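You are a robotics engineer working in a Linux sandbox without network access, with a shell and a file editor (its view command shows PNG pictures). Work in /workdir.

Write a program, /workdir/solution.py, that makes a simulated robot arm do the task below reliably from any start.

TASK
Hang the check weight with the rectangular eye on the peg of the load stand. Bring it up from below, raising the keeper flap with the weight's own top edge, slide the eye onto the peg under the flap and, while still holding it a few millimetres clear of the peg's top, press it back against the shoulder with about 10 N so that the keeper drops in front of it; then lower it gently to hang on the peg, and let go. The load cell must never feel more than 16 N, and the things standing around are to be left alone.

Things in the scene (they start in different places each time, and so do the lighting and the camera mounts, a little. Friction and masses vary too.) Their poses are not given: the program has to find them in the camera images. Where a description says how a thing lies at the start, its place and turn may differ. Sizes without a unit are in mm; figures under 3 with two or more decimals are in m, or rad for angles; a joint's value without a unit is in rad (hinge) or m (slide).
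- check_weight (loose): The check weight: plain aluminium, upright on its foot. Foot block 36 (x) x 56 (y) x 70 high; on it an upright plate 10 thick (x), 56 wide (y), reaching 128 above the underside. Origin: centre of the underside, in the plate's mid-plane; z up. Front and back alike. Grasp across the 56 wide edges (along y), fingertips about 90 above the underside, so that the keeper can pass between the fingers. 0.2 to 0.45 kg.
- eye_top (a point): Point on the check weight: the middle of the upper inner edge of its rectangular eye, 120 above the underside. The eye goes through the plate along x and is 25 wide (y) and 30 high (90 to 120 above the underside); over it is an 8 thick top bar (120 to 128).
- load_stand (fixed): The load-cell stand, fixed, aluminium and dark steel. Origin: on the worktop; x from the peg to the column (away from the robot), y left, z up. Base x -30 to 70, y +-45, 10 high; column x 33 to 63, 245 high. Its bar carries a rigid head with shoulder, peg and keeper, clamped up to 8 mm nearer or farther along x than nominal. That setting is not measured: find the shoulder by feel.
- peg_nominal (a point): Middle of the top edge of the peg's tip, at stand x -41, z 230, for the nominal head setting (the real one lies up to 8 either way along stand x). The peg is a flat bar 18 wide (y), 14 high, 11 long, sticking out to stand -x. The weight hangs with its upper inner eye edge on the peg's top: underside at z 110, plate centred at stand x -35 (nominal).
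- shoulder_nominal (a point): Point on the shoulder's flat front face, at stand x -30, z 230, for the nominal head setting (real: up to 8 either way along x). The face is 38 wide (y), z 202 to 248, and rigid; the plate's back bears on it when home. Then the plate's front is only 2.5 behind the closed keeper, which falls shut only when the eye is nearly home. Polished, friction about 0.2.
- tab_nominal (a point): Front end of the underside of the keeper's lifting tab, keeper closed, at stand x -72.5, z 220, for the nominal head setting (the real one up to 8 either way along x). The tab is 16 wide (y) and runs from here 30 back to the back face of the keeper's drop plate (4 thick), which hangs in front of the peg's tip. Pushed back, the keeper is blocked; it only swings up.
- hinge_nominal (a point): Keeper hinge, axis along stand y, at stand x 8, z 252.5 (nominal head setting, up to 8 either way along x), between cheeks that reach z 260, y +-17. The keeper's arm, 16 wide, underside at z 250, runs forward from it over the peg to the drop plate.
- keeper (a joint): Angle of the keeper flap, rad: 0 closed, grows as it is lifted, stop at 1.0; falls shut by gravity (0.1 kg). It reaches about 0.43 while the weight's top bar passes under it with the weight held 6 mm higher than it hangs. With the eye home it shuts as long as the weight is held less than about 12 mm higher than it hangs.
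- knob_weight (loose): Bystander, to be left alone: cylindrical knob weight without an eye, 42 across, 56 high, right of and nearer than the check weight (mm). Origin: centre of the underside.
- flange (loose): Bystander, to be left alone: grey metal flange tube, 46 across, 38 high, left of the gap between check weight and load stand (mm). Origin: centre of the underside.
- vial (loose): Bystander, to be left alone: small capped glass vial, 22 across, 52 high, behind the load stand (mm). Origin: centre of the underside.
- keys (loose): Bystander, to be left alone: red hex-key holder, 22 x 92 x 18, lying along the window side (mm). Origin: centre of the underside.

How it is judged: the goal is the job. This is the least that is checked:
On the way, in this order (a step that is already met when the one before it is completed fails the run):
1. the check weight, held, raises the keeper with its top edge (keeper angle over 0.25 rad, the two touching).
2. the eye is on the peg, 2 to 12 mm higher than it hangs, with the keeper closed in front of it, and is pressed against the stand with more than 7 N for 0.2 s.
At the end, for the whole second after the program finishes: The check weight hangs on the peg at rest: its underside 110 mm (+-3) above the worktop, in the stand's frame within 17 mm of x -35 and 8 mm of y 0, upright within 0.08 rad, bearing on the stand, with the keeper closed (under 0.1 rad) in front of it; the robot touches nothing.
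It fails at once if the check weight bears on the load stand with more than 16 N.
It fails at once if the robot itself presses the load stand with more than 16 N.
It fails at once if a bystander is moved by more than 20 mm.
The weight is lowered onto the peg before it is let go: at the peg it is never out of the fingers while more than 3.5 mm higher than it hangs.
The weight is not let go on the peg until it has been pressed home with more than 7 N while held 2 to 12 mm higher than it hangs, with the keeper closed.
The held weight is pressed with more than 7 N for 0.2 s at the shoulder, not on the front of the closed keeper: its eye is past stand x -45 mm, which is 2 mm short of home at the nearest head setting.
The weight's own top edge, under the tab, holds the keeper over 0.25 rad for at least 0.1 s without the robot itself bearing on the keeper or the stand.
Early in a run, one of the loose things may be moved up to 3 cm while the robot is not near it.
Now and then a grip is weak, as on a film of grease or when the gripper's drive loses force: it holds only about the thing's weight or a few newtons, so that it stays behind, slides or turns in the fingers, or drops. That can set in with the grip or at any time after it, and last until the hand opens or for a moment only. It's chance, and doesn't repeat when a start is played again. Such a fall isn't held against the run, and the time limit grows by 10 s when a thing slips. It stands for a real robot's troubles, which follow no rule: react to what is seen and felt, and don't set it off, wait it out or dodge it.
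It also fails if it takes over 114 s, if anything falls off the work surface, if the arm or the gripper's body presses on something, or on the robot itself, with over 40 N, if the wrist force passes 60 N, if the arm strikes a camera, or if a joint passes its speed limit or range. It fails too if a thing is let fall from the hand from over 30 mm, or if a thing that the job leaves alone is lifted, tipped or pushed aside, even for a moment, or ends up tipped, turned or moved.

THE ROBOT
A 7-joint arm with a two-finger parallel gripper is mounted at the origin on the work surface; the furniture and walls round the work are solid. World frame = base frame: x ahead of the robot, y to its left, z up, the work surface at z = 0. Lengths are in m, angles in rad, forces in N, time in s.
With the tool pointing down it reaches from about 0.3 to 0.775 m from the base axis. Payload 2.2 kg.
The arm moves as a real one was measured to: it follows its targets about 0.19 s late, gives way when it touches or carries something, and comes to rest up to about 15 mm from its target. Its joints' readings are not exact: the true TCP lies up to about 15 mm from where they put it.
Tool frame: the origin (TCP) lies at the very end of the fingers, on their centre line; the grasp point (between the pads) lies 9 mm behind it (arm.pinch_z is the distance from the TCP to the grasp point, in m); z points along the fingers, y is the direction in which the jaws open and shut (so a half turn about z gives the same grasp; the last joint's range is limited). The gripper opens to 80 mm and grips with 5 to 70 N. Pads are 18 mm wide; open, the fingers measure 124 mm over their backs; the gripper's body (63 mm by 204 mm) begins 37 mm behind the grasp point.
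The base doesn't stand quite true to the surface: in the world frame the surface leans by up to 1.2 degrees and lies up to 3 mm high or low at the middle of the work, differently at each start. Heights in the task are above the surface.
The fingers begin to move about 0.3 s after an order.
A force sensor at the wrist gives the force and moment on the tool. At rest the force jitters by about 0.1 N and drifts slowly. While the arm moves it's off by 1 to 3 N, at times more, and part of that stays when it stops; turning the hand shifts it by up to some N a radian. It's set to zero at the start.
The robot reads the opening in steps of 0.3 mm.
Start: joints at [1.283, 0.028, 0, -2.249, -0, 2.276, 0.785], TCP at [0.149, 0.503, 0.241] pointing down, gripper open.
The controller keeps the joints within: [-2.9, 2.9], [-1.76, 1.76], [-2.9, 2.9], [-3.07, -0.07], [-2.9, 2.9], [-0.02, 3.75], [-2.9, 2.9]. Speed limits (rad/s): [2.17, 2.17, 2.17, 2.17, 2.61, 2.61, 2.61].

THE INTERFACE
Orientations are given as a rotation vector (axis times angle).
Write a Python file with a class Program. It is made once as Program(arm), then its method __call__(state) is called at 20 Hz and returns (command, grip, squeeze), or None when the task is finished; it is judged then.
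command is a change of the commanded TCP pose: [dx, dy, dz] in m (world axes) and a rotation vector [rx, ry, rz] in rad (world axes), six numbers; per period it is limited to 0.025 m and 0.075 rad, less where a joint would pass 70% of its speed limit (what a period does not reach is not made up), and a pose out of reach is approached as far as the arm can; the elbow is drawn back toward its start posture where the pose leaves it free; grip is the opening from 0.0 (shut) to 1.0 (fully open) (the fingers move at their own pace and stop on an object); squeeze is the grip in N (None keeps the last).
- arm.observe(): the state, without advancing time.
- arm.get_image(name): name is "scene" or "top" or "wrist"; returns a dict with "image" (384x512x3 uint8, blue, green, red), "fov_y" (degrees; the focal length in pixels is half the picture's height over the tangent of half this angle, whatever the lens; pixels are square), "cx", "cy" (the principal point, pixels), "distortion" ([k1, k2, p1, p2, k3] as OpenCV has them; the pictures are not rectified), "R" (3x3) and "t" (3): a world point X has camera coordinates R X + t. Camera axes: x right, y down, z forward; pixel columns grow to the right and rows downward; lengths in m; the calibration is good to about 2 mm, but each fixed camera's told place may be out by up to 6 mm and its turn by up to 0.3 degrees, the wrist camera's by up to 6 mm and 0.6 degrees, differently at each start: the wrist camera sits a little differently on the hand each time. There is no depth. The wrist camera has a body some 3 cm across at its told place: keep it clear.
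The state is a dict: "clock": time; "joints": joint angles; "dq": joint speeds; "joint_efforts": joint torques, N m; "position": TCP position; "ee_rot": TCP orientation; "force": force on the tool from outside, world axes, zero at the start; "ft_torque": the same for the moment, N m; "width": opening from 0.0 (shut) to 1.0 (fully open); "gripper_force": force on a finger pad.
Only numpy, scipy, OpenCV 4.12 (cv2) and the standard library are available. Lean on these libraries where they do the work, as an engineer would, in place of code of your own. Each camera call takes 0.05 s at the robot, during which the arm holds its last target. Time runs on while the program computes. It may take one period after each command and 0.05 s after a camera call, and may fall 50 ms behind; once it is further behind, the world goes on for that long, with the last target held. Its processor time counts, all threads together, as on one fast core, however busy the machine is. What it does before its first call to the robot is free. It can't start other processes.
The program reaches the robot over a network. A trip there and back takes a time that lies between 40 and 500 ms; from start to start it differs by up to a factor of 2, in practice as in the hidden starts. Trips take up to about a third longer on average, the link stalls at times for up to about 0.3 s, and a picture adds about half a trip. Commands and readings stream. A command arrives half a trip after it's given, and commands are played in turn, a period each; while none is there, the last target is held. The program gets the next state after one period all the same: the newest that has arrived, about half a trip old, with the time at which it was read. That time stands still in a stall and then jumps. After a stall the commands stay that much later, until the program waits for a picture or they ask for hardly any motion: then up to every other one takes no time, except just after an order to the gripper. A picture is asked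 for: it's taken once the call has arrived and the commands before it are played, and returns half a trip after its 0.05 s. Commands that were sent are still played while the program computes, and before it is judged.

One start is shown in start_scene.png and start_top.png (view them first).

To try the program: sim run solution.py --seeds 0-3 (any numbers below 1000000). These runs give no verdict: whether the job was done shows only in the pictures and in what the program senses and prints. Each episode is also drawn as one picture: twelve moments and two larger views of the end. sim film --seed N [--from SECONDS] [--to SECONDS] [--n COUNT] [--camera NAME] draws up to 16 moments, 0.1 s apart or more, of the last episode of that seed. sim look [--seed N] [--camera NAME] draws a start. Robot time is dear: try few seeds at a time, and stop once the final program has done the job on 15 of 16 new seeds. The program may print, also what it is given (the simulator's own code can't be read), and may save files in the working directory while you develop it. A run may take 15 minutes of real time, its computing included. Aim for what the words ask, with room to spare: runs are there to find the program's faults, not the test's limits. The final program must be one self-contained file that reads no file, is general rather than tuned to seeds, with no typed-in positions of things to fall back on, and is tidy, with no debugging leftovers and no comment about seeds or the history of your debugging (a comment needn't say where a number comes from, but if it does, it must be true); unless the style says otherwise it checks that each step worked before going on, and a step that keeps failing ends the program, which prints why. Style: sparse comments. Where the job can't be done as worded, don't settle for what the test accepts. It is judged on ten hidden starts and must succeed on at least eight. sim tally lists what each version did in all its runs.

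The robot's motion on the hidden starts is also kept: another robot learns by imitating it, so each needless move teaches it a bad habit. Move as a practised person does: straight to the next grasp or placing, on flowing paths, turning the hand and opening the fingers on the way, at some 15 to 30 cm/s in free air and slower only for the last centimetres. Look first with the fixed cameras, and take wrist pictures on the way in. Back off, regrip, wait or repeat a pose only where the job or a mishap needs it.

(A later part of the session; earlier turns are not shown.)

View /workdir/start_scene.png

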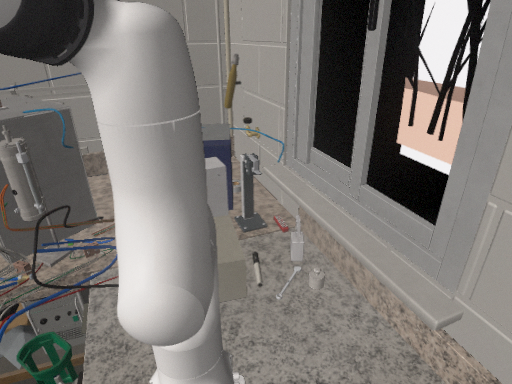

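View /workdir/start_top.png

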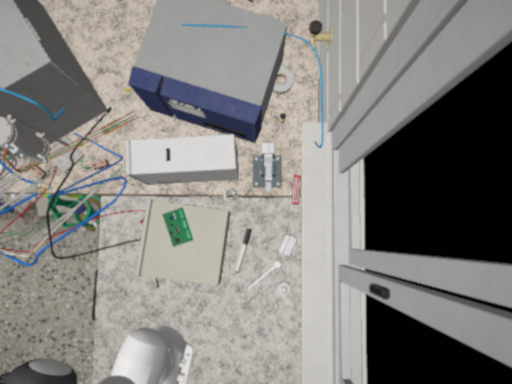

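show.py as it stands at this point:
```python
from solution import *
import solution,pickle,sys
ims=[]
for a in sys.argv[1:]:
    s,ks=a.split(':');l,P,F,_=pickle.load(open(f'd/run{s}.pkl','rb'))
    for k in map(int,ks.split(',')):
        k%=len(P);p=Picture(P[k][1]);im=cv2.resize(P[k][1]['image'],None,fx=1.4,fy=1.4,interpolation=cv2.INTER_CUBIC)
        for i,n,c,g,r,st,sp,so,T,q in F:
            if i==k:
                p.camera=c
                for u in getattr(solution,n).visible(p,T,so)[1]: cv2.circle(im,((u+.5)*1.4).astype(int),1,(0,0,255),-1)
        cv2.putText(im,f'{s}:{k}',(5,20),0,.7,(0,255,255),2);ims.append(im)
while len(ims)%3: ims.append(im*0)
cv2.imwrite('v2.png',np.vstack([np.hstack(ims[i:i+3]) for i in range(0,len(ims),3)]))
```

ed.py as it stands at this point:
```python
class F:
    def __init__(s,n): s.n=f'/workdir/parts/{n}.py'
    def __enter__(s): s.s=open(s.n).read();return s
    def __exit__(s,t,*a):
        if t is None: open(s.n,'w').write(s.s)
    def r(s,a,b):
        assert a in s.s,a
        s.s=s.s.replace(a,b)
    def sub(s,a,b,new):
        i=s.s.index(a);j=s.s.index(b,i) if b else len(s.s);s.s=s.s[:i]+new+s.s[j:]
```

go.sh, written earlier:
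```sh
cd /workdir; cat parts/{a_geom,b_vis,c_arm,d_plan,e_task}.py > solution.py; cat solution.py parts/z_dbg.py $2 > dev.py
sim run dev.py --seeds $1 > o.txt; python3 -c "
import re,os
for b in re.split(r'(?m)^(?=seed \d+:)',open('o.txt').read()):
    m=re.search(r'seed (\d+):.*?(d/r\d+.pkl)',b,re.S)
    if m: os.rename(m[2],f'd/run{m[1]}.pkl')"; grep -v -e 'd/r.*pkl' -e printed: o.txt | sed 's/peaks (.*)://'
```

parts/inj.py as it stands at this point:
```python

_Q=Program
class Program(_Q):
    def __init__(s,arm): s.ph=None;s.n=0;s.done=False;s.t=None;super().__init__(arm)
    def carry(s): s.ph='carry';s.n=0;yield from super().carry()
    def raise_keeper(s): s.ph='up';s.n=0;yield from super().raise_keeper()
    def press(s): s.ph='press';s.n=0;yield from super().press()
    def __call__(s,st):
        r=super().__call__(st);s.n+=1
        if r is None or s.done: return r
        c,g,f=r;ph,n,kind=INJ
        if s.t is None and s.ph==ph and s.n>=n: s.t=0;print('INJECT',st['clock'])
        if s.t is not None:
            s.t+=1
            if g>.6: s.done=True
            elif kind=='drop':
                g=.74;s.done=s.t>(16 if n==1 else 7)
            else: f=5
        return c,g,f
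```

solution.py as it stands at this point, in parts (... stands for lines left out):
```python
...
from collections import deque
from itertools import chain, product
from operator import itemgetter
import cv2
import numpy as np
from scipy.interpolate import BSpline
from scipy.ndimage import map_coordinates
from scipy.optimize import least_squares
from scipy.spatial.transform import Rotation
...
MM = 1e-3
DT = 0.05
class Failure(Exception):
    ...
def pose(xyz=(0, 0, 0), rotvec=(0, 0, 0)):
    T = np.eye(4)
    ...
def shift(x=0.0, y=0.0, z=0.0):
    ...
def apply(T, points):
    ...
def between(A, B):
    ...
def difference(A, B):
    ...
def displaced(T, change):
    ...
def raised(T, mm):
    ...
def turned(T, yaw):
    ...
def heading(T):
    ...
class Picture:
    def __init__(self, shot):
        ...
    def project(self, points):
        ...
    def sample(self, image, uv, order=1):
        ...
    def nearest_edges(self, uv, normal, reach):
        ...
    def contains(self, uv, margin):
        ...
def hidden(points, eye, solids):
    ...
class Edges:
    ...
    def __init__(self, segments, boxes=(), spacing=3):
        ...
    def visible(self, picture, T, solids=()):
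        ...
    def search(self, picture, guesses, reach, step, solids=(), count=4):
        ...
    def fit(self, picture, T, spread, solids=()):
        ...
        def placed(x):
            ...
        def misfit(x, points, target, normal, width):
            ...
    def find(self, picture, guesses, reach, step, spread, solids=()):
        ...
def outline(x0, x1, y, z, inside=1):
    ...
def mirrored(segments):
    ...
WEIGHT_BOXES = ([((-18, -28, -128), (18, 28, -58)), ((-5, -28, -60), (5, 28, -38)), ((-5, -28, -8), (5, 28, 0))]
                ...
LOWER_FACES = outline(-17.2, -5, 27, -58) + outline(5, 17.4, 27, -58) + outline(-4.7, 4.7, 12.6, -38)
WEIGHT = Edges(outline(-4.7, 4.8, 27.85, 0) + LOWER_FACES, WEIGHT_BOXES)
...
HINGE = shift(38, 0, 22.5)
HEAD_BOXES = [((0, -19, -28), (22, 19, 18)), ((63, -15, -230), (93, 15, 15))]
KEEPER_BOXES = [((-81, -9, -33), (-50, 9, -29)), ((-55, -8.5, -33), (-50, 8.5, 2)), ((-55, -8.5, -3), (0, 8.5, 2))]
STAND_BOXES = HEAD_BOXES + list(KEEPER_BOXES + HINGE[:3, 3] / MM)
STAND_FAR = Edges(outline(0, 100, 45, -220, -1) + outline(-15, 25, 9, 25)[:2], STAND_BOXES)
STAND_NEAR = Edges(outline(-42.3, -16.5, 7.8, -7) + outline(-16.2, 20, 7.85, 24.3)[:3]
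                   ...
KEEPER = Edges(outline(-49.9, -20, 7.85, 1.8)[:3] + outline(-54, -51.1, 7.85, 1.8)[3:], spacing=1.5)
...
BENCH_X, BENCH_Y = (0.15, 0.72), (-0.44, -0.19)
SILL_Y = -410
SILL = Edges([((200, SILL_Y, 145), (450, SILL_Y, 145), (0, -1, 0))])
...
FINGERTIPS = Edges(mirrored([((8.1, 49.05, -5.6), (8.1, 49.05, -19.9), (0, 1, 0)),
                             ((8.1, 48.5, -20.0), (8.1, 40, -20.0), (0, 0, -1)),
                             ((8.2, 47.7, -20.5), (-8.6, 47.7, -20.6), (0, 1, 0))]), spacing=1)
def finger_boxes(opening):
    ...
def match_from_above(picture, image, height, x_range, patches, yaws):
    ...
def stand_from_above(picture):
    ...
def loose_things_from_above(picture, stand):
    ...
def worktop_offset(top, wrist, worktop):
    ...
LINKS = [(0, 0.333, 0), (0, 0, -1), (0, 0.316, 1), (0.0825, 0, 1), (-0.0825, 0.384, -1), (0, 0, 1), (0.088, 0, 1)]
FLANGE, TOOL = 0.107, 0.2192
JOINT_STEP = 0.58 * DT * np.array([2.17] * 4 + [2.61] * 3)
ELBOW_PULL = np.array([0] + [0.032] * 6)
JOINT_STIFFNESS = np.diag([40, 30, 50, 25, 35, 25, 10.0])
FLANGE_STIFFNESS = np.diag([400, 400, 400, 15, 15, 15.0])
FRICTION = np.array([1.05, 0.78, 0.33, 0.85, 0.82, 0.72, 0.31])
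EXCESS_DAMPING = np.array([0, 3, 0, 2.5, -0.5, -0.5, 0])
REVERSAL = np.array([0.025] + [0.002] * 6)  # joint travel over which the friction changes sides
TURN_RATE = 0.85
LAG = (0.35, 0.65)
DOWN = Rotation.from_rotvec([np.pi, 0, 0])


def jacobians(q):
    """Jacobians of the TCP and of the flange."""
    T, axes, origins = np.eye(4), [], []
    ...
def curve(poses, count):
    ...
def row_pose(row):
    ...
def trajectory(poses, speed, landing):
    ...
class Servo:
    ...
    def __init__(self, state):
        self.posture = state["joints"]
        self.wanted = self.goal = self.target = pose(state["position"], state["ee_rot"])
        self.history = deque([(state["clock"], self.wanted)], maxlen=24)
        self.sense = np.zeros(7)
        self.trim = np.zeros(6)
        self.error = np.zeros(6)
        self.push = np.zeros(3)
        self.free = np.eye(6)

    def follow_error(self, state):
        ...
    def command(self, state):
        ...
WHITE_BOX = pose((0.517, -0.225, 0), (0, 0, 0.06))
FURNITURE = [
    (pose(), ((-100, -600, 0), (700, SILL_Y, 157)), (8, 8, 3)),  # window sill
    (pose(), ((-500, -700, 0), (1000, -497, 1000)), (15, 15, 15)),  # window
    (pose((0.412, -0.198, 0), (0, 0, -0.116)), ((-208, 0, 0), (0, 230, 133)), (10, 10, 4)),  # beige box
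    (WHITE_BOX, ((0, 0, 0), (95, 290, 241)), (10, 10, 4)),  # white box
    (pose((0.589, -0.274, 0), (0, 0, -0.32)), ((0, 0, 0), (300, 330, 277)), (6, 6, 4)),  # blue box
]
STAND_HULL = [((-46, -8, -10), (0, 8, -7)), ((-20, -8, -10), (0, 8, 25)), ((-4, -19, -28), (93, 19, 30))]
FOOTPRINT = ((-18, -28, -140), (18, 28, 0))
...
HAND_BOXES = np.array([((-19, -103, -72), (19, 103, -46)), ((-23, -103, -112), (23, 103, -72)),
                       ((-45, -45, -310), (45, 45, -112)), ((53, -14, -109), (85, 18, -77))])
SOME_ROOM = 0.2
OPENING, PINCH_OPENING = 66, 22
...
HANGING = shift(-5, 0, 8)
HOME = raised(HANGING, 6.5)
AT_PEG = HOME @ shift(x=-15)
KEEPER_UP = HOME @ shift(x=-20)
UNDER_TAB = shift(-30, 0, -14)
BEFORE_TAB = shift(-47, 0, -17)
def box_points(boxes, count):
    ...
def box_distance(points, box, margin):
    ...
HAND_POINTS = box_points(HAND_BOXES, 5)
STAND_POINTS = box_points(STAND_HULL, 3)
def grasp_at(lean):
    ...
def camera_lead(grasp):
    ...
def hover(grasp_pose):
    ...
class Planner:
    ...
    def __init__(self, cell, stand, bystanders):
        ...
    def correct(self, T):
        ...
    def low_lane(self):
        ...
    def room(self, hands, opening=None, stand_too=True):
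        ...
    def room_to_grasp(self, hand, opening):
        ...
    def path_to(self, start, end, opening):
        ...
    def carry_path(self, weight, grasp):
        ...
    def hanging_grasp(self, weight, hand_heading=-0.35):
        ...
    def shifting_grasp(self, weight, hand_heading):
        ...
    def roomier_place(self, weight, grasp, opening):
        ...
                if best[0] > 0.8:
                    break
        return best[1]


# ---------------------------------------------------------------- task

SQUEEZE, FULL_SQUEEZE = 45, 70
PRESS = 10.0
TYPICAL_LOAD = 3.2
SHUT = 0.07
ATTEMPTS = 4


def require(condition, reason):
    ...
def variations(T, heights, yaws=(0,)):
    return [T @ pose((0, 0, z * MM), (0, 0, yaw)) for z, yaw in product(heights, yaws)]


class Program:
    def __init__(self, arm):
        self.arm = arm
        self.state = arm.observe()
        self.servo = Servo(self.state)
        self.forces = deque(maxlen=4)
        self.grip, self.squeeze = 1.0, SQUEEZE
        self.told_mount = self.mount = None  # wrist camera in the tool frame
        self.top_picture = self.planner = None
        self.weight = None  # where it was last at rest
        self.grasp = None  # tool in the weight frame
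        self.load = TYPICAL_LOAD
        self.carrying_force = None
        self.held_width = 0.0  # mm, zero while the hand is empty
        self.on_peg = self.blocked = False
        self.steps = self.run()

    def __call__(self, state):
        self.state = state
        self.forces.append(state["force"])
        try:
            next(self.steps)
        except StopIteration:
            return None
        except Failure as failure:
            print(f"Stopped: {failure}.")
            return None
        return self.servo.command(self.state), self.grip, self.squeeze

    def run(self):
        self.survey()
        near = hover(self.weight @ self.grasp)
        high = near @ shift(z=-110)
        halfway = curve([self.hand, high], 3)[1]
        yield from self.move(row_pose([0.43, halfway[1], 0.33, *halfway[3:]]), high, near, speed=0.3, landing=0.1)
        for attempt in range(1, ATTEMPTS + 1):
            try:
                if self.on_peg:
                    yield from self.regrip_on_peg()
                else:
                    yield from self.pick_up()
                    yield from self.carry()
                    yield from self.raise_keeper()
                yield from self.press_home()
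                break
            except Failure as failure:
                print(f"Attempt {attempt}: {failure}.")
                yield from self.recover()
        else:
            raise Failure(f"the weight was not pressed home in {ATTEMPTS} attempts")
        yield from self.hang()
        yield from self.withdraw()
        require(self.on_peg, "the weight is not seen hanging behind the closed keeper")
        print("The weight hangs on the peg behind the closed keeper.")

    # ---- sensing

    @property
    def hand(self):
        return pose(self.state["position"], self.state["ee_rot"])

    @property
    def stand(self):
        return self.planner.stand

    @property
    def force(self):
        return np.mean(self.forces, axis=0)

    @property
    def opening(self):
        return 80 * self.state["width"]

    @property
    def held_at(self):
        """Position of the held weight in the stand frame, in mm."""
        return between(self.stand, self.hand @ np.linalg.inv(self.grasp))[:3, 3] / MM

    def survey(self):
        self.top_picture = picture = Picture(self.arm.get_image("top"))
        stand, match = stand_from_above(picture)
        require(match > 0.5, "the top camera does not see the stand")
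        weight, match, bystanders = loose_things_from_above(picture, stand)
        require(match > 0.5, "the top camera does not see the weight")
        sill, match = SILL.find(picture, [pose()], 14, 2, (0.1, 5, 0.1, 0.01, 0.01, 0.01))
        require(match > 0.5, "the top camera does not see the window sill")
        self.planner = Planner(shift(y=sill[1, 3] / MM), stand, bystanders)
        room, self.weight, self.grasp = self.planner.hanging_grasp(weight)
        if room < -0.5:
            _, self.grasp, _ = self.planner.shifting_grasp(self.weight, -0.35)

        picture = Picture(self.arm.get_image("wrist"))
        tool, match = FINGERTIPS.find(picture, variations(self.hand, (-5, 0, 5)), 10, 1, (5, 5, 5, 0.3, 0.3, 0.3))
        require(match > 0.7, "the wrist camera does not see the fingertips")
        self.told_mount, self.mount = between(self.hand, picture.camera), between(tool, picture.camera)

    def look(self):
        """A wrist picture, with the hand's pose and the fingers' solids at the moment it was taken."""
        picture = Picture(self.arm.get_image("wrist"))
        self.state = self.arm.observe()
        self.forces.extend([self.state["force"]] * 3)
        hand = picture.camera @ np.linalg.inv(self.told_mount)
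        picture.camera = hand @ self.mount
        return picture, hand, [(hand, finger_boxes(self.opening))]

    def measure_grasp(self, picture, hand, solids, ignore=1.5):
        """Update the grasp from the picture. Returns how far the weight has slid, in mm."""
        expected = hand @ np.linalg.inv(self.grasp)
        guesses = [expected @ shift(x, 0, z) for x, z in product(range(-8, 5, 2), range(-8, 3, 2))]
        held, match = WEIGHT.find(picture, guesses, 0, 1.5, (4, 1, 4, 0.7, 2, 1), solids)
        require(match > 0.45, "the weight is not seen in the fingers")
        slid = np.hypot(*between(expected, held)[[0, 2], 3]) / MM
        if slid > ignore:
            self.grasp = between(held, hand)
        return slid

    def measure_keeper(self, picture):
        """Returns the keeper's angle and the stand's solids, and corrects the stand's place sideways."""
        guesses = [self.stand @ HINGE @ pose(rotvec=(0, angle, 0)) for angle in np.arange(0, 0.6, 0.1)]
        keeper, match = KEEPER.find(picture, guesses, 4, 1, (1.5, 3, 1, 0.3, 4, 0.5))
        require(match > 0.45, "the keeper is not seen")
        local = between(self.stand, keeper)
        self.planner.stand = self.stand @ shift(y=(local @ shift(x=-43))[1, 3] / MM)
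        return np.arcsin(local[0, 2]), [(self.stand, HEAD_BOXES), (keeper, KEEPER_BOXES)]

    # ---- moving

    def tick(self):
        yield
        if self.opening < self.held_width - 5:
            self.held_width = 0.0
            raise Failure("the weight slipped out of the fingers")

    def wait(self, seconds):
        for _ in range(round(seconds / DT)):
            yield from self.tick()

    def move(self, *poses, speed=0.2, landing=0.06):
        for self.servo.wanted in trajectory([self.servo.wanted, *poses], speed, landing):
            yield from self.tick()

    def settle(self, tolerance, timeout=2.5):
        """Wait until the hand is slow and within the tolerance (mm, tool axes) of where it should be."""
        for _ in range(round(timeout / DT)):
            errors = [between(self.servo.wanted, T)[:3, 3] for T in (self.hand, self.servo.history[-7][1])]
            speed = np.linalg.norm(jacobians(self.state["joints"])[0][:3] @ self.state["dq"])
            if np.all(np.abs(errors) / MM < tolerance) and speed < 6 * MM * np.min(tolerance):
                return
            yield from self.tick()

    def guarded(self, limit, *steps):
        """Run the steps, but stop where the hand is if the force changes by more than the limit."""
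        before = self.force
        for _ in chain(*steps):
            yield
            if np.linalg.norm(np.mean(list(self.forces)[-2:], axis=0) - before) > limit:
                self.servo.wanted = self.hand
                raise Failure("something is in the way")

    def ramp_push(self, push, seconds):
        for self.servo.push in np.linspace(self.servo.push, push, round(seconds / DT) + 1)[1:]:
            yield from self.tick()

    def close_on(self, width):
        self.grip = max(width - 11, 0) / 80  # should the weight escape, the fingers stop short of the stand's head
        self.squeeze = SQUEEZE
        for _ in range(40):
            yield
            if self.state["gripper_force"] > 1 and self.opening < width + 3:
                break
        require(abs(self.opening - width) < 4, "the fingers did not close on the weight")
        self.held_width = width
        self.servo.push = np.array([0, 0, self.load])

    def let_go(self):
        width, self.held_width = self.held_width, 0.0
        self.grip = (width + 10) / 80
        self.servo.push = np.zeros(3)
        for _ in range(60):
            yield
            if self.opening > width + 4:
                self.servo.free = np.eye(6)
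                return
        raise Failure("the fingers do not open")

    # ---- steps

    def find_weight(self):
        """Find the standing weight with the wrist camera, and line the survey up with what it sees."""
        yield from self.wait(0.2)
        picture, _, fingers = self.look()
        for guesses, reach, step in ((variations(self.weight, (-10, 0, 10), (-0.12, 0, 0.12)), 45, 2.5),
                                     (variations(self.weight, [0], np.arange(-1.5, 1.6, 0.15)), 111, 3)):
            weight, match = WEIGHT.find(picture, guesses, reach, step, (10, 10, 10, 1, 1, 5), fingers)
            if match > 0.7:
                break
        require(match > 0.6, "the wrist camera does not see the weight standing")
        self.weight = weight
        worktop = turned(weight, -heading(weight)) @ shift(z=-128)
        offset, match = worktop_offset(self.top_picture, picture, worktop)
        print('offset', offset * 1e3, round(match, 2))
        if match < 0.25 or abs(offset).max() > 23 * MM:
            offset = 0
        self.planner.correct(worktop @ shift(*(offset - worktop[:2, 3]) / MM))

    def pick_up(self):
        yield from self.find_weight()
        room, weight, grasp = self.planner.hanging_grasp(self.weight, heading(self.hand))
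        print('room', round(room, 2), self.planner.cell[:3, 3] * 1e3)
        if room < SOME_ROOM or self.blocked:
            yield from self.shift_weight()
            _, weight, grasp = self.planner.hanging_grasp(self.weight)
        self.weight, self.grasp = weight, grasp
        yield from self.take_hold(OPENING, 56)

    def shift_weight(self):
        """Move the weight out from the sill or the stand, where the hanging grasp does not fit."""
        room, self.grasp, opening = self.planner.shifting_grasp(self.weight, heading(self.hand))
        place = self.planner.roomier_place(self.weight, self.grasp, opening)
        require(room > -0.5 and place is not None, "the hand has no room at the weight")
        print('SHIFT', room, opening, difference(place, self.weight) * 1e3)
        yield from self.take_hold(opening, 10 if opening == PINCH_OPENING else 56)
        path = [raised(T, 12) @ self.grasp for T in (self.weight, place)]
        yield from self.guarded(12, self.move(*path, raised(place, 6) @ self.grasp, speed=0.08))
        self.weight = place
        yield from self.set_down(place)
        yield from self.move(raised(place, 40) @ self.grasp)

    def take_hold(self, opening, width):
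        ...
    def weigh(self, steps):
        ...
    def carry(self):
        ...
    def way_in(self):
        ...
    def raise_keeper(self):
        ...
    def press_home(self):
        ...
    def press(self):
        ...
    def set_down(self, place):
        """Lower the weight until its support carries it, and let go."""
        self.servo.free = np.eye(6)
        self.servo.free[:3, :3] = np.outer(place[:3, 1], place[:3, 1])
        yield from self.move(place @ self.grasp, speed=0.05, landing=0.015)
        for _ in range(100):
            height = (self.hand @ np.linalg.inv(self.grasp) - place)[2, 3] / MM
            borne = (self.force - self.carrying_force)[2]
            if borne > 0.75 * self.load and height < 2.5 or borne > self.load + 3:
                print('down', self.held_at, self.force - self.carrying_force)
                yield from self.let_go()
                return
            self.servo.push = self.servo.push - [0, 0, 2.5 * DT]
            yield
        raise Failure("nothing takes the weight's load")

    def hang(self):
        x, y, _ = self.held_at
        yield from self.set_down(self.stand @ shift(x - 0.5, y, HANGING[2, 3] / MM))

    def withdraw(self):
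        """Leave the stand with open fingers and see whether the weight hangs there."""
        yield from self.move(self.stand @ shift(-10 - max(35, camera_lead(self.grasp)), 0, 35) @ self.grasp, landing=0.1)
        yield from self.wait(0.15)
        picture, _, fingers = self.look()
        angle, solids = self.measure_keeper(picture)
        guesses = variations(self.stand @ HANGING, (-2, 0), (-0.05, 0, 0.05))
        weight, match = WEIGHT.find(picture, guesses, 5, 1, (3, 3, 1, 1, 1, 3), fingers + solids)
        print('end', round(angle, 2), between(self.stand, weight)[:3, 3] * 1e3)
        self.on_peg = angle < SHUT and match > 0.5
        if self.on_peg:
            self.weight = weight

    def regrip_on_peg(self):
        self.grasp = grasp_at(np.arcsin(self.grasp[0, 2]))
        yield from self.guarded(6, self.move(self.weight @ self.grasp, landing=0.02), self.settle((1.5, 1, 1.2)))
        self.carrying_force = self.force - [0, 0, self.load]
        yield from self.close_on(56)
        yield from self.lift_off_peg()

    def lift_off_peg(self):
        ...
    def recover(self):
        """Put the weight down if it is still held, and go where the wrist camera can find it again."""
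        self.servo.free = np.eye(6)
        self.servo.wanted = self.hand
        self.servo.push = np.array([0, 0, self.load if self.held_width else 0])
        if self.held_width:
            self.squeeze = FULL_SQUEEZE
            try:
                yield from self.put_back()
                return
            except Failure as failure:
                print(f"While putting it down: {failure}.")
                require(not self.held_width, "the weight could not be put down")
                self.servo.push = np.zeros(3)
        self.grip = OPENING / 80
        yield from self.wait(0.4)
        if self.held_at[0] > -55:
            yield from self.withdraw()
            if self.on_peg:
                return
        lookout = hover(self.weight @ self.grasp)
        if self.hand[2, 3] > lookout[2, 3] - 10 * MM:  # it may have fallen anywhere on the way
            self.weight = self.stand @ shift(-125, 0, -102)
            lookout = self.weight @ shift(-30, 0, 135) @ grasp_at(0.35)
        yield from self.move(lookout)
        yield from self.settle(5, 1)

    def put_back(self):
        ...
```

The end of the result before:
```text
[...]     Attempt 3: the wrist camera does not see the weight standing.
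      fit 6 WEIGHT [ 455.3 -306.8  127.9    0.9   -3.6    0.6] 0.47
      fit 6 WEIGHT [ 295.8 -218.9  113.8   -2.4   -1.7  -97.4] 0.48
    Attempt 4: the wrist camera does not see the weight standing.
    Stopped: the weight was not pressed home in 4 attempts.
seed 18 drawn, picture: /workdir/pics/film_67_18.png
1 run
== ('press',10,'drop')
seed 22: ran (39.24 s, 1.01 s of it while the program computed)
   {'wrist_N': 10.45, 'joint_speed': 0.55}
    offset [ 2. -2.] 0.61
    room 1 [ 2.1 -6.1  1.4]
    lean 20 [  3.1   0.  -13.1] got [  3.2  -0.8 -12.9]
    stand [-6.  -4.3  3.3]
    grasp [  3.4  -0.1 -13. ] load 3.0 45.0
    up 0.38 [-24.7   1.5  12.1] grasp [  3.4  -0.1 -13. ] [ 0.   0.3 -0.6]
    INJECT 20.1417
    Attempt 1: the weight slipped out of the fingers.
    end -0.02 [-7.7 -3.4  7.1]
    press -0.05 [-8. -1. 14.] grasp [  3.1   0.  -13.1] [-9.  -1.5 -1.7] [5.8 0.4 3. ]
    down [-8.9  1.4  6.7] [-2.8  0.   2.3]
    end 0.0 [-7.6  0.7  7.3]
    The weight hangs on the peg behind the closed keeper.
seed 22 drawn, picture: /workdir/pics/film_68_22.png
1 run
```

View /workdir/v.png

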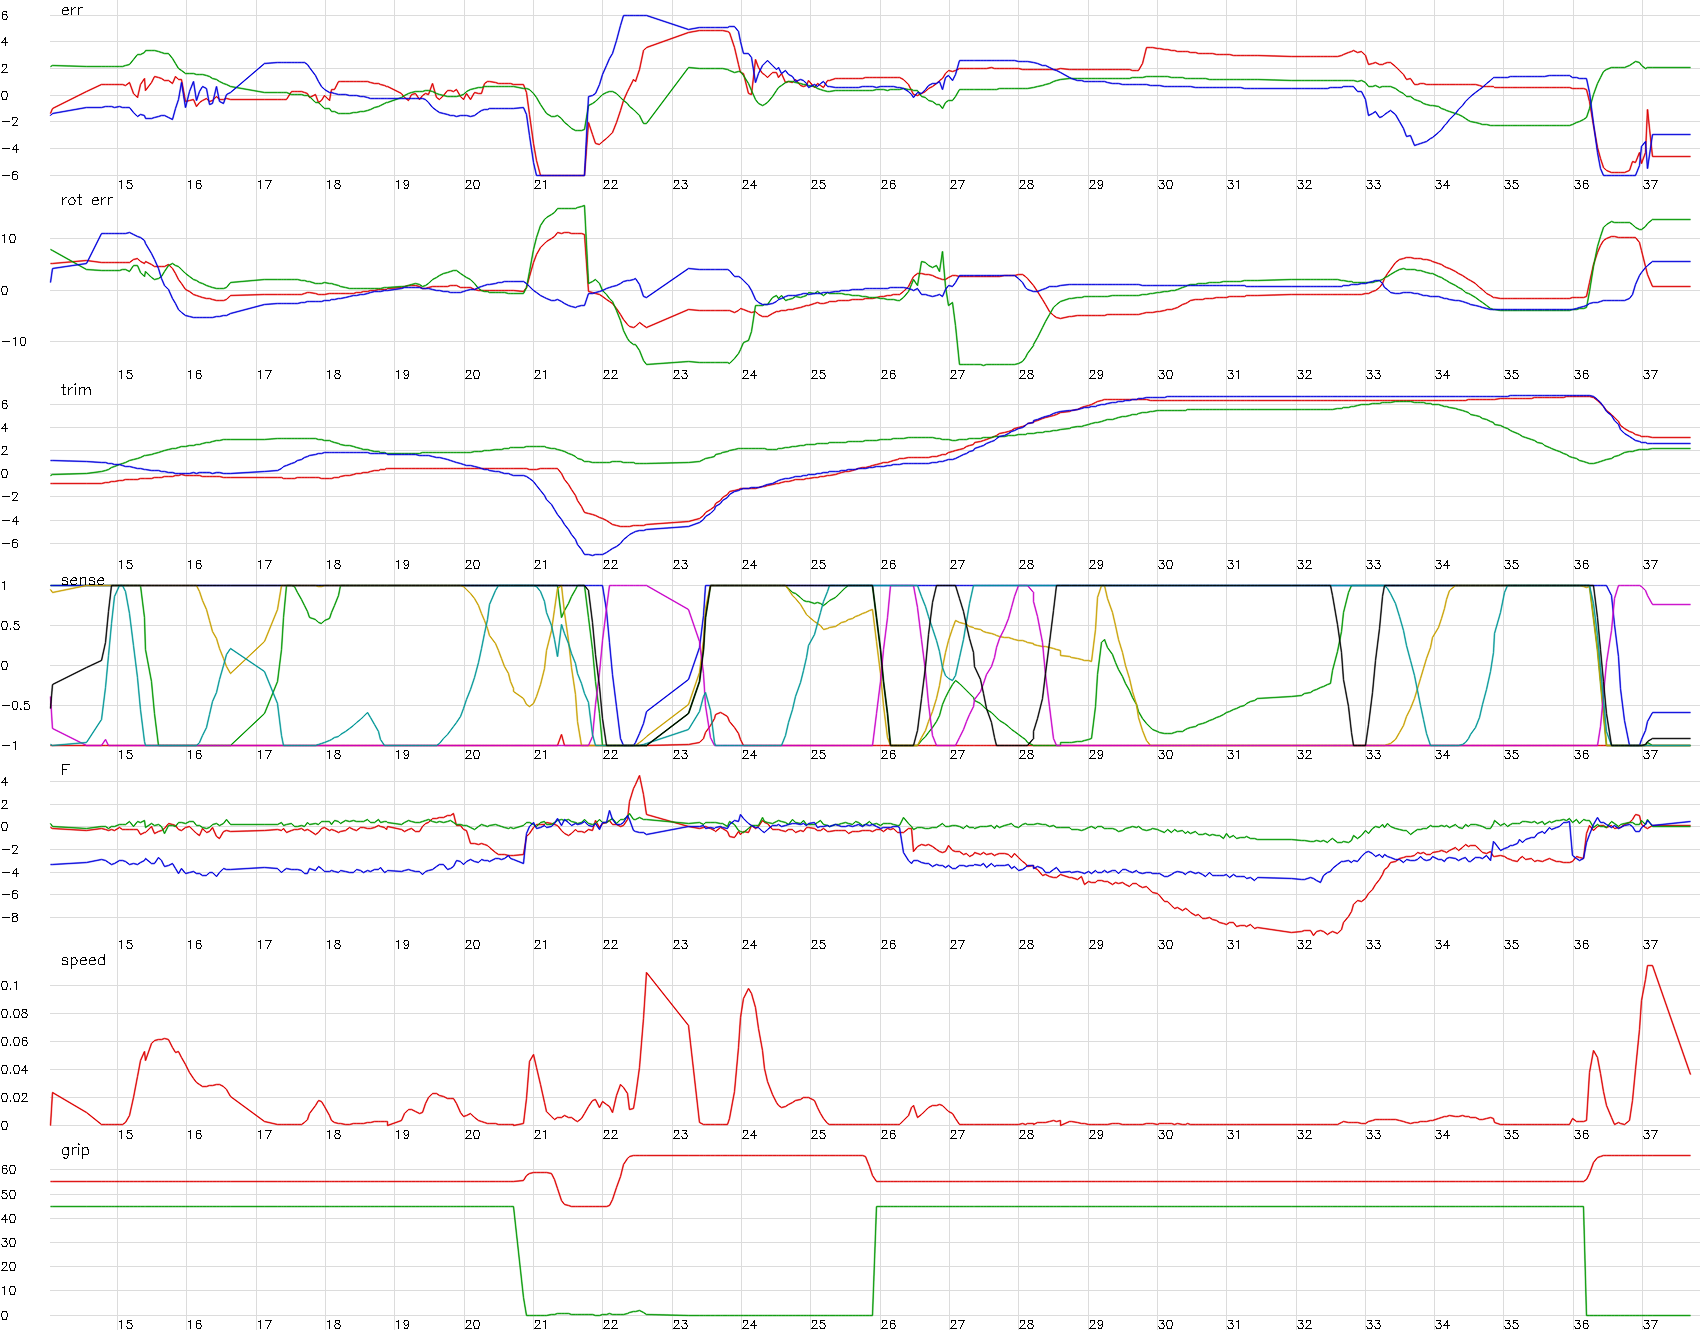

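```bash
cd /workdir; python3 show.py 18:2,4,5
```

View /workdir/v2.png

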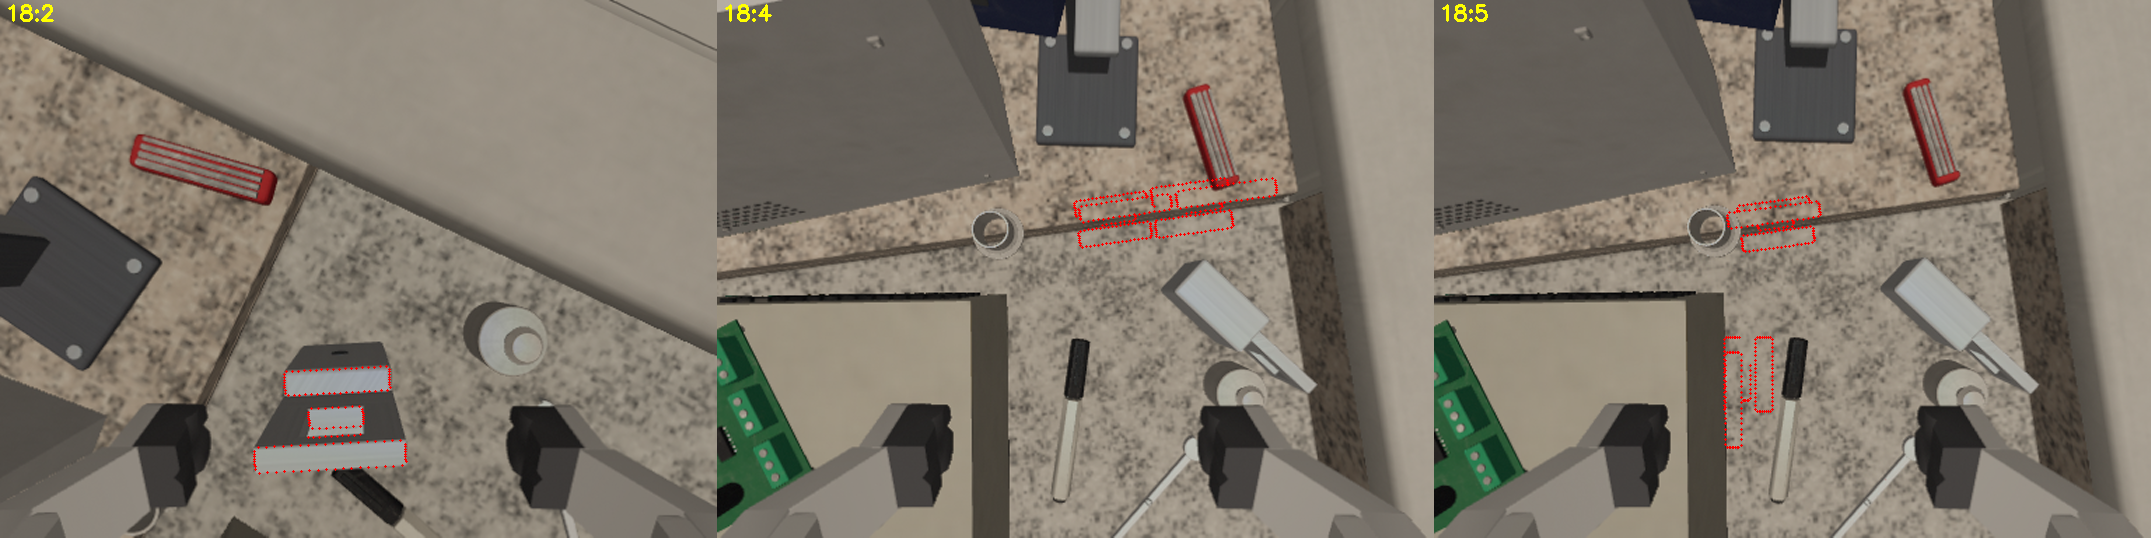

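```bash
cd /workdir; python3 - <<'E'
from ed import F
import re
with F('e_task') as f:
    f.s=re.sub(r"(?m)^ +print\('.*\n","",f.s)
    f.r("        self.held_width = 0.0  # mm, zero while the hand is empty\n        self.on_peg =","        self.grasp_width = PLATE_WIDTH\n        self.holding = self.on_peg =")
    f.r("if self.opening < self.held_width - 5:\n            self.held_width = 0.0","if self.holding and self.opening < self.grasp_width - 5:\n            self.holding = False")
    f.r("        self.held_width = width\n","        self.holding = True\n")
    f.r("    def close_on(self, width):\n","    def close_on(self, width):\n        self.grasp_width = width\n")
    f.sub("    def let_go","    # ---- steps",'''    def let_go(self):
        self.holding = False
        self.grip = max(self.grip, (self.grasp_width + 10) / 80)
        self.servo.free = np.zeros((6, 6))
        for _ in range(60):
            yield
            if self.opening > self.grasp_width + 3:
                self.servo.push, self.servo.free = np.zeros(3), np.eye(6)
                return
        raise Failure("the fingers do not open")

''')
    f.r("self.held_width","self.holding")
    f.r("        self.grip = OPENING / 80\n        yield from self.wait(0.4)\n","        yield from self.let_go()\n")
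    f.r("take_hold(OPENING, 56)","take_hold(OPENING, PLATE_WIDTH)");f.r("10 if opening == PINCH_OPENING else 56","PLATE_THICKNESS if opening == PINCH_OPENING else PLATE_WIDTH");f.r("close_on(56)","close_on(PLATE_WIDTH)")
    f.r("SQUEEZE, FULL_SQUEEZE =","PLATE_WIDTH, PLATE_THICKNESS = 56, 10\nSQUEEZE, FULL_SQUEEZE =")
    f.r("        yield from self.set_down(self.stand @ shift(x - 0.5, y, HANGING[2, 3] / MM))\n",'''        try:
            yield from self.set_down(self.stand @ shift(x - 0.5, y, HANGING[2, 3] / MM))
        except Failure as failure:
            require(not self.holding, str(failure))
            print(f"While lowering: {failure}.")
            yield from self.let_go()
''')
    f.r("[0, 0, 2.5 * DT]\n            yield\n","[0, 0, 3 * DT]\n            yield from self.tick()\n")
    f.r('"the wrist camera does not see the weight standing"','"the weight is not seen standing; it may have fallen over"')
    f.r("        weight, match = WEIGHT.find(picture, guesses, 5,","        weight, match = WEIGHT.find(picture, guesses, 5,")
with F('c_arm') as f:
    f.r("        self.push = np.zeros(3)\n        self.free = np.eye(6)\n","        self.push = np.zeros(3)  # force that the tool is to exert\n        self.free = np.eye(6)  # directions in which position errors are trimmed away\n")
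    f.r("LAG = (0.35, 0.65)","LAG = (0.35, 0.65)  # from giving a command to reading its effect")
with F('z_dbg') as f:
    f.r("    def __call__(s,st):",'''    def shift_weight(s): print('SHIFT');yield from super().shift_weight()
    def carry(s):
        g=s.grasp;yield from super().carry();print('lean',round(np.degrees(np.arcsin(g[0,2]))),'dgrasp',(s.grasp-g)[:3,3]*1e3,'load',round(s.load,1))
    def measure_keeper(s,p):
        r=super().measure_keeper(p);print('keeper %.2f'%r[0],s.held_at,s.force-s.carrying_force);return r
    def let_go(s):
        for _ in super().let_go():
            if s.state['gripper_force']>5: s.last=(s.held_at,s.force-s.carrying_force)
            yield
        print('released',*getattr(s,'last',()))
    def __call__(s,st):''');f.r("q<.75","q<.65")
E
cat > parts/miss.py <<'E'

_Q=Program
class Program(_Q):
    once=False
    def measure_keeper(s,p):
        r=super().measure_keeper(p)
        if not s.once: s.once=True;s.planner.stand=s.stand@shift(y=-7)
        return r
E
bash go.sh 23 parts/miss.py; cat parts/e_task.py; awk 'length>120' solution.py
```

```text
seed 23: ran (51.34 s, 1.4 s of it while the program computed)
   {'wrist_N': 10.12, 'joint_speed': 0.52}
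    lean 20 dgrasp [ 0.1 -0.1  0. ] load 3.3
    keeper 0.38 [-23.9   1.2  12.3] [ 0.   0.2 -1.1]
    Attempt 1: the eye missed the peg.
    released [-180.2  -74.1 -104.3] [-1.6  1.   4.1]
    lean 20 dgrasp [ 0.1 -0.1 -0.3] load 3.3
    keeper 0.38 [-24.2   1.4  12.3] [ 0.1 -0.  -0.7]
    keeper -0.02 [-6.   0.4 15.8] [-9.8  1.5  1.4]
    released [-6.9  0.1  7.9] [0.3 0.1 2.8]
    keeper -0.05 [-45.3   0.9  34.1] [ 0.1 -0.   3.4]
    The weight hangs on the peg behind the closed keeper.
seed 23 drawn, picture: /workdir/pics/film_69_23.png
1 run
# ---------------------------------------------------------------- task

PLATE_WIDTH, PLATE_THICKNESS = 56, 10
SQUEEZE, FULL_SQUEEZE = 45, 70
PRESS = 10.0
TYPICAL_LOAD = 3.2
SHUT = 0.07
ATTEMPTS = 4


def require(condition, reason):
    if not condition:
        raise Failure(reason)


def variations(T, heights, yaws=(0,)):
    return [T @ pose((0, 0, z * MM), (0, 0, yaw)) for z, yaw in product(heights, yaws)]


class Program:
    def __init__(self, arm):
        self.arm = arm
        self.state = arm.observe()
        self.servo = Servo(self.state)
        self.forces = deque(maxlen=4)
        self.grip, self.squeeze = 1.0, SQUEEZE
        self.told_mount = self.mount = None  # wrist camera in the tool frame
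        self.top_picture = self.planner = None
        self.weight = None  # where it was last at rest
        self.grasp = None  # tool in the weight frame
        self.load = TYPICAL_LOAD
        self.carrying_force = None
        self.grasp_width = PLATE_WIDTH
        self.holding = self.on_peg = self.blocked = False
        self.steps = self.run()

    def __call__(self, state):
        self.state = state
        self.forces.append(state["force"])
        try:
            next(self.steps)
        except StopIteration:
            return None
        except Failure as failure:
            print(f"Stopped: {failure}.")
            return None
        return self.servo.command(self.state), self.grip, self.squeeze

    def run(self):
        self.survey()
        near = hover(self.weight @ self.grasp)
        high = near @ shift(z=-110)
        halfway = curve([self.hand, high], 3)[1]
        yield from self.move(row_pose([0.43, halfway[1], 0.33, *halfway[3:]]), high, near, speed=0.3, landing=0.1)
        for attempt in range(1, ATTEMPTS + 1):
            try:
                if self.on_peg:
                    yield from self.regrip_on_peg()
                else:
                    yield from self.pick_up()
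                    yield from self.carry()
                    yield from self.raise_keeper()
                yield from self.press_home()
                break
            except Failure as failure:
                print(f"Attempt {attempt}: {failure}.")
                yield from self.recover()
        else:
            raise Failure(f"the weight was not pressed home in {ATTEMPTS} attempts")
        yield from self.hang()
        yield from self.withdraw()
        require(self.on_peg, "the weight is not seen hanging behind the closed keeper")
        print("The weight hangs on the peg behind the closed keeper.")

    # ---- sensing

    @property
    def hand(self):
        return pose(self.state["position"], self.state["ee_rot"])

    @property
    def stand(self):
        return self.planner.stand

    @property
    def force(self):
        return np.mean(self.forces, axis=0)

    @property
    def opening(self):
        return 80 * self.state["width"]

    @property
    def held_at(self):
        """Position of the held weight in the stand frame, in mm."""
        return between(self.stand, self.hand @ np.linalg.inv(self.grasp))[:3, 3] / MM

    def survey(self):
        self.top_picture = picture = Picture(self.arm.get_image("top"))
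        stand, match = stand_from_above(picture)
        require(match > 0.5, "the top camera does not see the stand")
        weight, match, bystanders = loose_things_from_above(picture, stand)
        require(match > 0.5, "the top camera does not see the weight")
        sill, match = SILL.find(picture, [pose()], 14, 2, (0.1, 5, 0.1, 0.01, 0.01, 0.01))
        require(match > 0.5, "the top camera does not see the window sill")
        self.planner = Planner(shift(y=sill[1, 3] / MM), stand, bystanders)
        room, self.weight, self.grasp = self.planner.hanging_grasp(weight)
        if room < -0.5:
            _, self.grasp, _ = self.planner.shifting_grasp(self.weight, -0.35)

        picture = Picture(self.arm.get_image("wrist"))
        tool, match = FINGERTIPS.find(picture, variations(self.hand, (-5, 0, 5)), 10, 1, (5, 5, 5, 0.3, 0.3, 0.3))
        require(match > 0.7, "the wrist camera does not see the fingertips")
        self.told_mount, self.mount = between(self.hand, picture.camera), between(tool, picture.camera)

    def look(self):
        """A wrist picture, with the hand's pose and the fingers' solids at the moment it was taken."""
        picture = Picture(self.arm.get_image("wrist"))
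        self.state = self.arm.observe()
        self.forces.extend([self.state["force"]] * 3)
        hand = picture.camera @ np.linalg.inv(self.told_mount)
        picture.camera = hand @ self.mount
        return picture, hand, [(hand, finger_boxes(self.opening))]

    def measure_grasp(self, picture, hand, solids, ignore=1.5):
        """Update the grasp from the picture. Returns how far the weight has slid, in mm."""
        expected = hand @ np.linalg.inv(self.grasp)
        guesses = [expected @ shift(x, 0, z) for x, z in product(range(-8, 5, 2), range(-8, 3, 2))]
        held, match = WEIGHT.find(picture, guesses, 0, 1.5, (4, 1, 4, 0.7, 2, 1), solids)
        require(match > 0.45, "the weight is not seen in the fingers")
        slid = np.hypot(*between(expected, held)[[0, 2], 3]) / MM
        if slid > ignore:
            self.grasp = between(held, hand)
        return slid

    def measure_keeper(self, picture):
        """Returns the keeper's angle and the stand's solids, and corrects the stand's place sideways."""
        guesses = [self.stand @ HINGE @ pose(rotvec=(0, angle, 0)) for angle in np.arange(0, 0.6, 0.1)]
        keeper, match = KEEPER.find(picture, guesses, 4, 1, (1.5, 3, 1, 0.3, 4, 0.5))
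        require(match > 0.45, "the keeper is not seen")
        local = between(self.stand, keeper)
        self.planner.stand = self.stand @ shift(y=(local @ shift(x=-43))[1, 3] / MM)
        return np.arcsin(local[0, 2]), [(self.stand, HEAD_BOXES), (keeper, KEEPER_BOXES)]

    # ---- moving

    def tick(self):
        yield
        if self.holding and self.opening < self.grasp_width - 5:
            self.holding = False
            raise Failure("the weight slipped out of the fingers")

    def wait(self, seconds):
        for _ in range(round(seconds / DT)):
            yield from self.tick()

    def move(self, *poses, speed=0.2, landing=0.06):
        for self.servo.wanted in trajectory([self.servo.wanted, *poses], speed, landing):
            yield from self.tick()

    def settle(self, tolerance, timeout=2.5):
        """Wait until the hand is slow and within the tolerance (mm, tool axes) of where it should be."""
        for _ in range(round(timeout / DT)):
            errors = [between(self.servo.wanted, T)[:3, 3] for T in (self.hand, self.servo.history[-7][1])]
            speed = np.linalg.norm(jacobians(self.state["joints"])[0][:3] @ self.state["dq"])
            if np.all(np.abs(errors) / MM < tolerance) and speed < 6 * MM * np.min(tolerance):
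                return
            yield from self.tick()

    def guarded(self, limit, *steps):
        """Run the steps, but stop where the hand is if the force changes by more than the limit."""
        before = self.force
        for _ in chain(*steps):
            yield
            if np.linalg.norm(np.mean(list(self.forces)[-2:], axis=0) - before) > limit:
                self.servo.wanted = self.hand
                raise Failure("something is in the way")

    def ramp_push(self, push, seconds):
        for self.servo.push in np.linspace(self.servo.push, push, round(seconds / DT) + 1)[1:]:
            yield from self.tick()

    def close_on(self, width):
        self.grasp_width = width
        self.grip = max(width - 11, 0) / 80  # should the weight escape, the fingers stop short of the stand's head
        self.squeeze = SQUEEZE
        for _ in range(40):
            yield
            if self.state["gripper_force"] > 1 and self.opening < width + 3:
                break
        require(abs(self.opening - width) < 4, "the fingers did not close on the weight")
        self.holding = True
        self.servo.push = np.array([0, 0, self.load])

    def let_go(self):
        self.holding = False
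        self.grip = max(self.grip, (self.grasp_width + 10) / 80)
        self.servo.free = np.zeros((6, 6))
        for _ in range(60):
            yield
            if self.opening > self.grasp_width + 3:
                self.servo.push, self.servo.free = np.zeros(3), np.eye(6)
                return
        raise Failure("the fingers do not open")

    # ---- steps

    def find_weight(self):
        """Find the standing weight with the wrist camera, and line the survey up with what it sees."""
        yield from self.wait(0.2)
        picture, _, fingers = self.look()
        for guesses, reach, step in ((variations(self.weight, (-10, 0, 10), (-0.12, 0, 0.12)), 45, 2.5),
                                     (variations(self.weight, [0], np.arange(-1.5, 1.6, 0.15)), 111, 3)):
            weight, match = WEIGHT.find(picture, guesses, reach, step, (10, 10, 10, 1, 1, 5), fingers)
            if match > 0.7:
                break
        require(match > 0.6, "the weight is not seen standing; it may have fallen over")
        self.weight = weight
        worktop = turned(weight, -heading(weight)) @ shift(z=-128)
        offset, match = worktop_offset(self.top_picture, picture, worktop)
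        if match < 0.25 or abs(offset).max() > 23 * MM:
            offset = 0
        self.planner.correct(worktop @ shift(*(offset - worktop[:2, 3]) / MM))

    def pick_up(self):
        yield from self.find_weight()
        room, weight, grasp = self.planner.hanging_grasp(self.weight, heading(self.hand))
        if room < SOME_ROOM or self.blocked:
            yield from self.shift_weight()
            _, weight, grasp = self.planner.hanging_grasp(self.weight)
        self.weight, self.grasp = weight, grasp
        yield from self.take_hold(OPENING, PLATE_WIDTH)

    def shift_weight(self):
        """Move the weight out from the sill or the stand, where the hanging grasp does not fit."""
        room, self.grasp, opening = self.planner.shifting_grasp(self.weight, heading(self.hand))
        place = self.planner.roomier_place(self.weight, self.grasp, opening)
        require(room > -0.5 and place is not None, "the hand has no room at the weight")
        yield from self.take_hold(opening, PLATE_THICKNESS if opening == PINCH_OPENING else PLATE_WIDTH)
        path = [raised(T, 12) @ self.grasp for T in (self.weight, place)]
        yield from self.guarded(12, self.move(*path, raised(place, 6) @ self.grasp, speed=0.08))
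        self.weight = place
        yield from self.set_down(place)
        yield from self.move(raised(place, 40) @ self.grasp)

    def take_hold(self, opening, width):
        self.grip = opening / 80
        self.blocked = True
        path = self.planner.path_to(self.servo.wanted, raised(self.weight, 23) @ self.grasp, opening)
        yield from self.guarded(8, self.move(*path), self.settle(3, 1))
        picture, _, fingers = self.look()
        weight, match = WEIGHT.find(picture, [self.weight], 9, 1, (5, 5, 5, 1, 1, 3), fingers)
        require(match > 0.5, "the weight is not seen below the fingers")
        self.weight = weight
        self.carrying_force = self.force - [0, 0, self.load]
        descent = self.move(raised(weight, 14) @ self.grasp, weight @ self.grasp, speed=0.06, landing=0.025)
        yield from self.guarded(7, descent, self.settle((1.8, 2, 1)))
        require(abs(self.hand - self.servo.wanted)[2, 3] < 3 * MM, "the hand does not get down to the weight")
        self.blocked = False
        yield from self.close_on(width)

    def weigh(self, steps):
        """Run the steps while the load that the arm leans against follows the felt one."""
        empty = self.carrying_force[2] + self.load
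        for _ in steps:
            if (self.hand - self.weight)[2, 3] > 30 * MM:
                self.load += 0.1 * (np.clip(empty - self.force[2], 2.0, 4.4) - self.load)
                self.servo.push = np.array([0, 0, self.load])
            yield

    def carry(self):
        path = self.planner.carry_path(self.weight, self.grasp)
        yield from self.weigh(self.guarded(12, self.move(*path[1:]), self.settle(4, 1)))
        picture, hand, fingers = self.look()
        held = [(hand @ np.linalg.inv(self.grasp), WEIGHT_BOXES)]
        guesses = variations(self.stand, (-3, 1, 5), (-0.03, 0.03))
        stand, match = STAND_NEAR.find(picture, guesses, 21, 1.5, (10, 10, 4, 0.5, 0.5, 3), fingers + held)
        require(match > 0.5, "the wrist camera does not see the stand")
        self.planner.cell = shift(y=(stand - self.stand)[1, 3] / MM) @ self.planner.cell
        self.planner.stand = stand
        slid = self.measure_grasp(picture, hand, fingers + [(stand, STAND_BOXES)], ignore=0)
        require(slid < 4, "the weight slid in the fingers on the way")
        self.carrying_force = self.force

    def way_in(self):
        lane = self.planner.low_lane()
        return [T @ self.grasp for T in (lane @ BEFORE_TAB, lane @ UNDER_TAB, self.stand @ KEEPER_UP)]

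    def raise_keeper(self):
        yield from self.guarded(4.5, self.move(*self.way_in(), speed=0.06, landing=0.03), self.settle(3, 1))
        picture, hand, fingers = self.look()
        angle, solids = self.measure_keeper(picture)
        require(angle > 0.25, "the keeper did not rise")
        require(self.measure_grasp(picture, hand, fingers + solids) < 2.5, "the weight slid under the keeper")
        lined_up = self.stand @ AT_PEG @ self.grasp
        yield from self.guarded(4.5, self.move(lined_up, speed=0.02), self.settle((2.5, 1.2, 1.8)))

    def press_home(self):
        for _ in range(3):
            yield from self.guarded(8, self.move(self.stand @ HOME @ self.grasp, speed=0.015))
            yield from self.press()
            picture, hand, fingers = self.look()
            angle, solids = self.measure_keeper(picture)
            self.measure_grasp(picture, hand, fingers + solids)
            x, _, z = self.held_at - HANGING[:3, 3] / MM
            require(angle < SHUT and x > -4, "the keeper did not fall shut")
            yield from self.ramp_push([0, 0, self.load], 0.5)
            if 3 < z < 11:
                return
            yield from self.lift_off_peg()
        raise Failure("the weight does not stay just clear of the peg while it is pressed")

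    def press(self):
        """Lean forward until the shoulder has pushed back steadily with the wanted force."""
        ahead = self.stand[:3, 0]
        self.servo.free[:3, :3] = np.eye(3) - np.outer(ahead, ahead)
        since = self.state["clock"]
        for _ in range(160):
            felt = (self.carrying_force - self.force) @ ahead
            beyond = self.held_at[0] - HOME[0, 3] / MM
            require(felt < 4 or beyond > -6, "the eye missed the peg")
            require(beyond < 9, "the weight slides in the fingers when it is pressed")
            if beyond > 3:
                self.squeeze = FULL_SQUEEZE
            if felt > 5:
                self.servo.free *= 0.8
            if felt < PRESS - 1.5:
                since = self.state["clock"]
            elif self.state["clock"] > since + 0.3:
                return
            self.servo.push = self.servo.push + ahead * np.clip(0.8 * (PRESS - felt), -6, 4.5) * DT
            yield from self.tick()
        raise Failure("the shoulder was not felt")

    def set_down(self, place):
        """Lower the weight until its support carries it, and let go."""
        self.servo.free = np.eye(6)
        self.servo.free[:3, :3] = np.outer(place[:3, 1], place[:3, 1])
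        yield from self.move(place @ self.grasp, speed=0.05, landing=0.015)
        for _ in range(100):
            height = (self.hand @ np.linalg.inv(self.grasp) - place)[2, 3] / MM
            borne = (self.force - self.carrying_force)[2]
            if borne > 0.75 * self.load and height < 2.5 or borne > self.load + 3:
                yield from self.let_go()
                return
            self.servo.push = self.servo.push - [0, 0, 3 * DT]
            yield from self.tick()
        raise Failure("nothing takes the weight's load")

    def hang(self):
        x, y, _ = self.held_at
        try:
            yield from self.set_down(self.stand @ shift(x - 0.5, y, HANGING[2, 3] / MM))
        except Failure as failure:
            require(not self.holding, str(failure))
            print(f"While lowering: {failure}.")
            yield from self.let_go()

    def withdraw(self):
        """Leave the stand with open fingers and see whether the weight hangs there."""
        yield from self.move(self.stand @ shift(-10 - max(35, camera_lead(self.grasp)), 0, 35) @ self.grasp, landing=0.1)
        yield from self.wait(0.15)
        picture, _, fingers = self.look()
        angle, solids = self.measure_keeper(picture)
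        guesses = variations(self.stand @ HANGING, (-2, 0), (-0.05, 0, 0.05))
        weight, match = WEIGHT.find(picture, guesses, 5, 1, (3, 3, 1, 1, 1, 3), fingers + solids)
        self.on_peg = angle < SHUT and match > 0.5
        if self.on_peg:
            self.weight = weight

    def regrip_on_peg(self):
        self.grasp = grasp_at(np.arcsin(self.grasp[0, 2]))
        yield from self.guarded(6, self.move(self.weight @ self.grasp, landing=0.02), self.settle((1.5, 1, 1.2)))
        self.carrying_force = self.force - [0, 0, self.load]
        yield from self.close_on(PLATE_WIDTH)
        yield from self.lift_off_peg()

    def lift_off_peg(self):
        clear = self.stand @ HOME @ shift(x=-1.8) @ self.grasp
        yield from self.guarded(9, self.move(clear, speed=0.015), self.settle(1.8))

    def recover(self):
        """Put the weight down if it is still held, and go where the wrist camera can find it again."""
        self.servo.free = np.eye(6)
        self.servo.wanted = self.hand
        self.servo.push = np.array([0, 0, self.load if self.holding else 0])
        if self.holding:
            self.squeeze = FULL_SQUEEZE
            try:
                yield from self.put_back()
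                return
            except Failure as failure:
                print(f"While putting it down: {failure}.")
                require(not self.holding, "the weight could not be put down")
                self.servo.push = np.zeros(3)
        yield from self.let_go()
        if self.held_at[0] > -55:
            yield from self.withdraw()
            if self.on_peg:
                return
        lookout = hover(self.weight @ self.grasp)
        if self.hand[2, 3] > lookout[2, 3] - 10 * MM:  # it may have fallen anywhere on the way
            self.weight = self.stand @ shift(-125, 0, -102)
            lookout = self.weight @ shift(-30, 0, 135) @ grasp_at(0.35)
        yield from self.move(lookout)
        yield from self.settle(5, 1)

    def put_back(self):
        if self.held_at[0] > -11:
            yield from self.wait(0.5)
            yield from self.hang()
            yield from self.withdraw()
            return
        path = self.planner.carry_path(self.weight, self.grasp)[:0:-1]
        if self.held_at[0] > -55:
            passed = [T for T, x in zip(self.way_in(), (-45, -40, -22)) if self.held_at[0] > x]
            yield from self.move(*passed[::-1], path[0], speed=0.06)
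        else:
            path = path[np.argmin([np.linalg.norm((T - self.hand)[:3, 3]) for T in path]):]
        yield from self.move(*path, raised(self.weight, 12) @ self.grasp)
        yield from self.set_down(self.weight)
        yield from self.move(hover(self.weight @ self.grasp))
        yield from self.move(self.stand @ shift(-10 - max(35, camera_lead(self.grasp)), 0, 35) @ self.grasp, landing=0.1)
```

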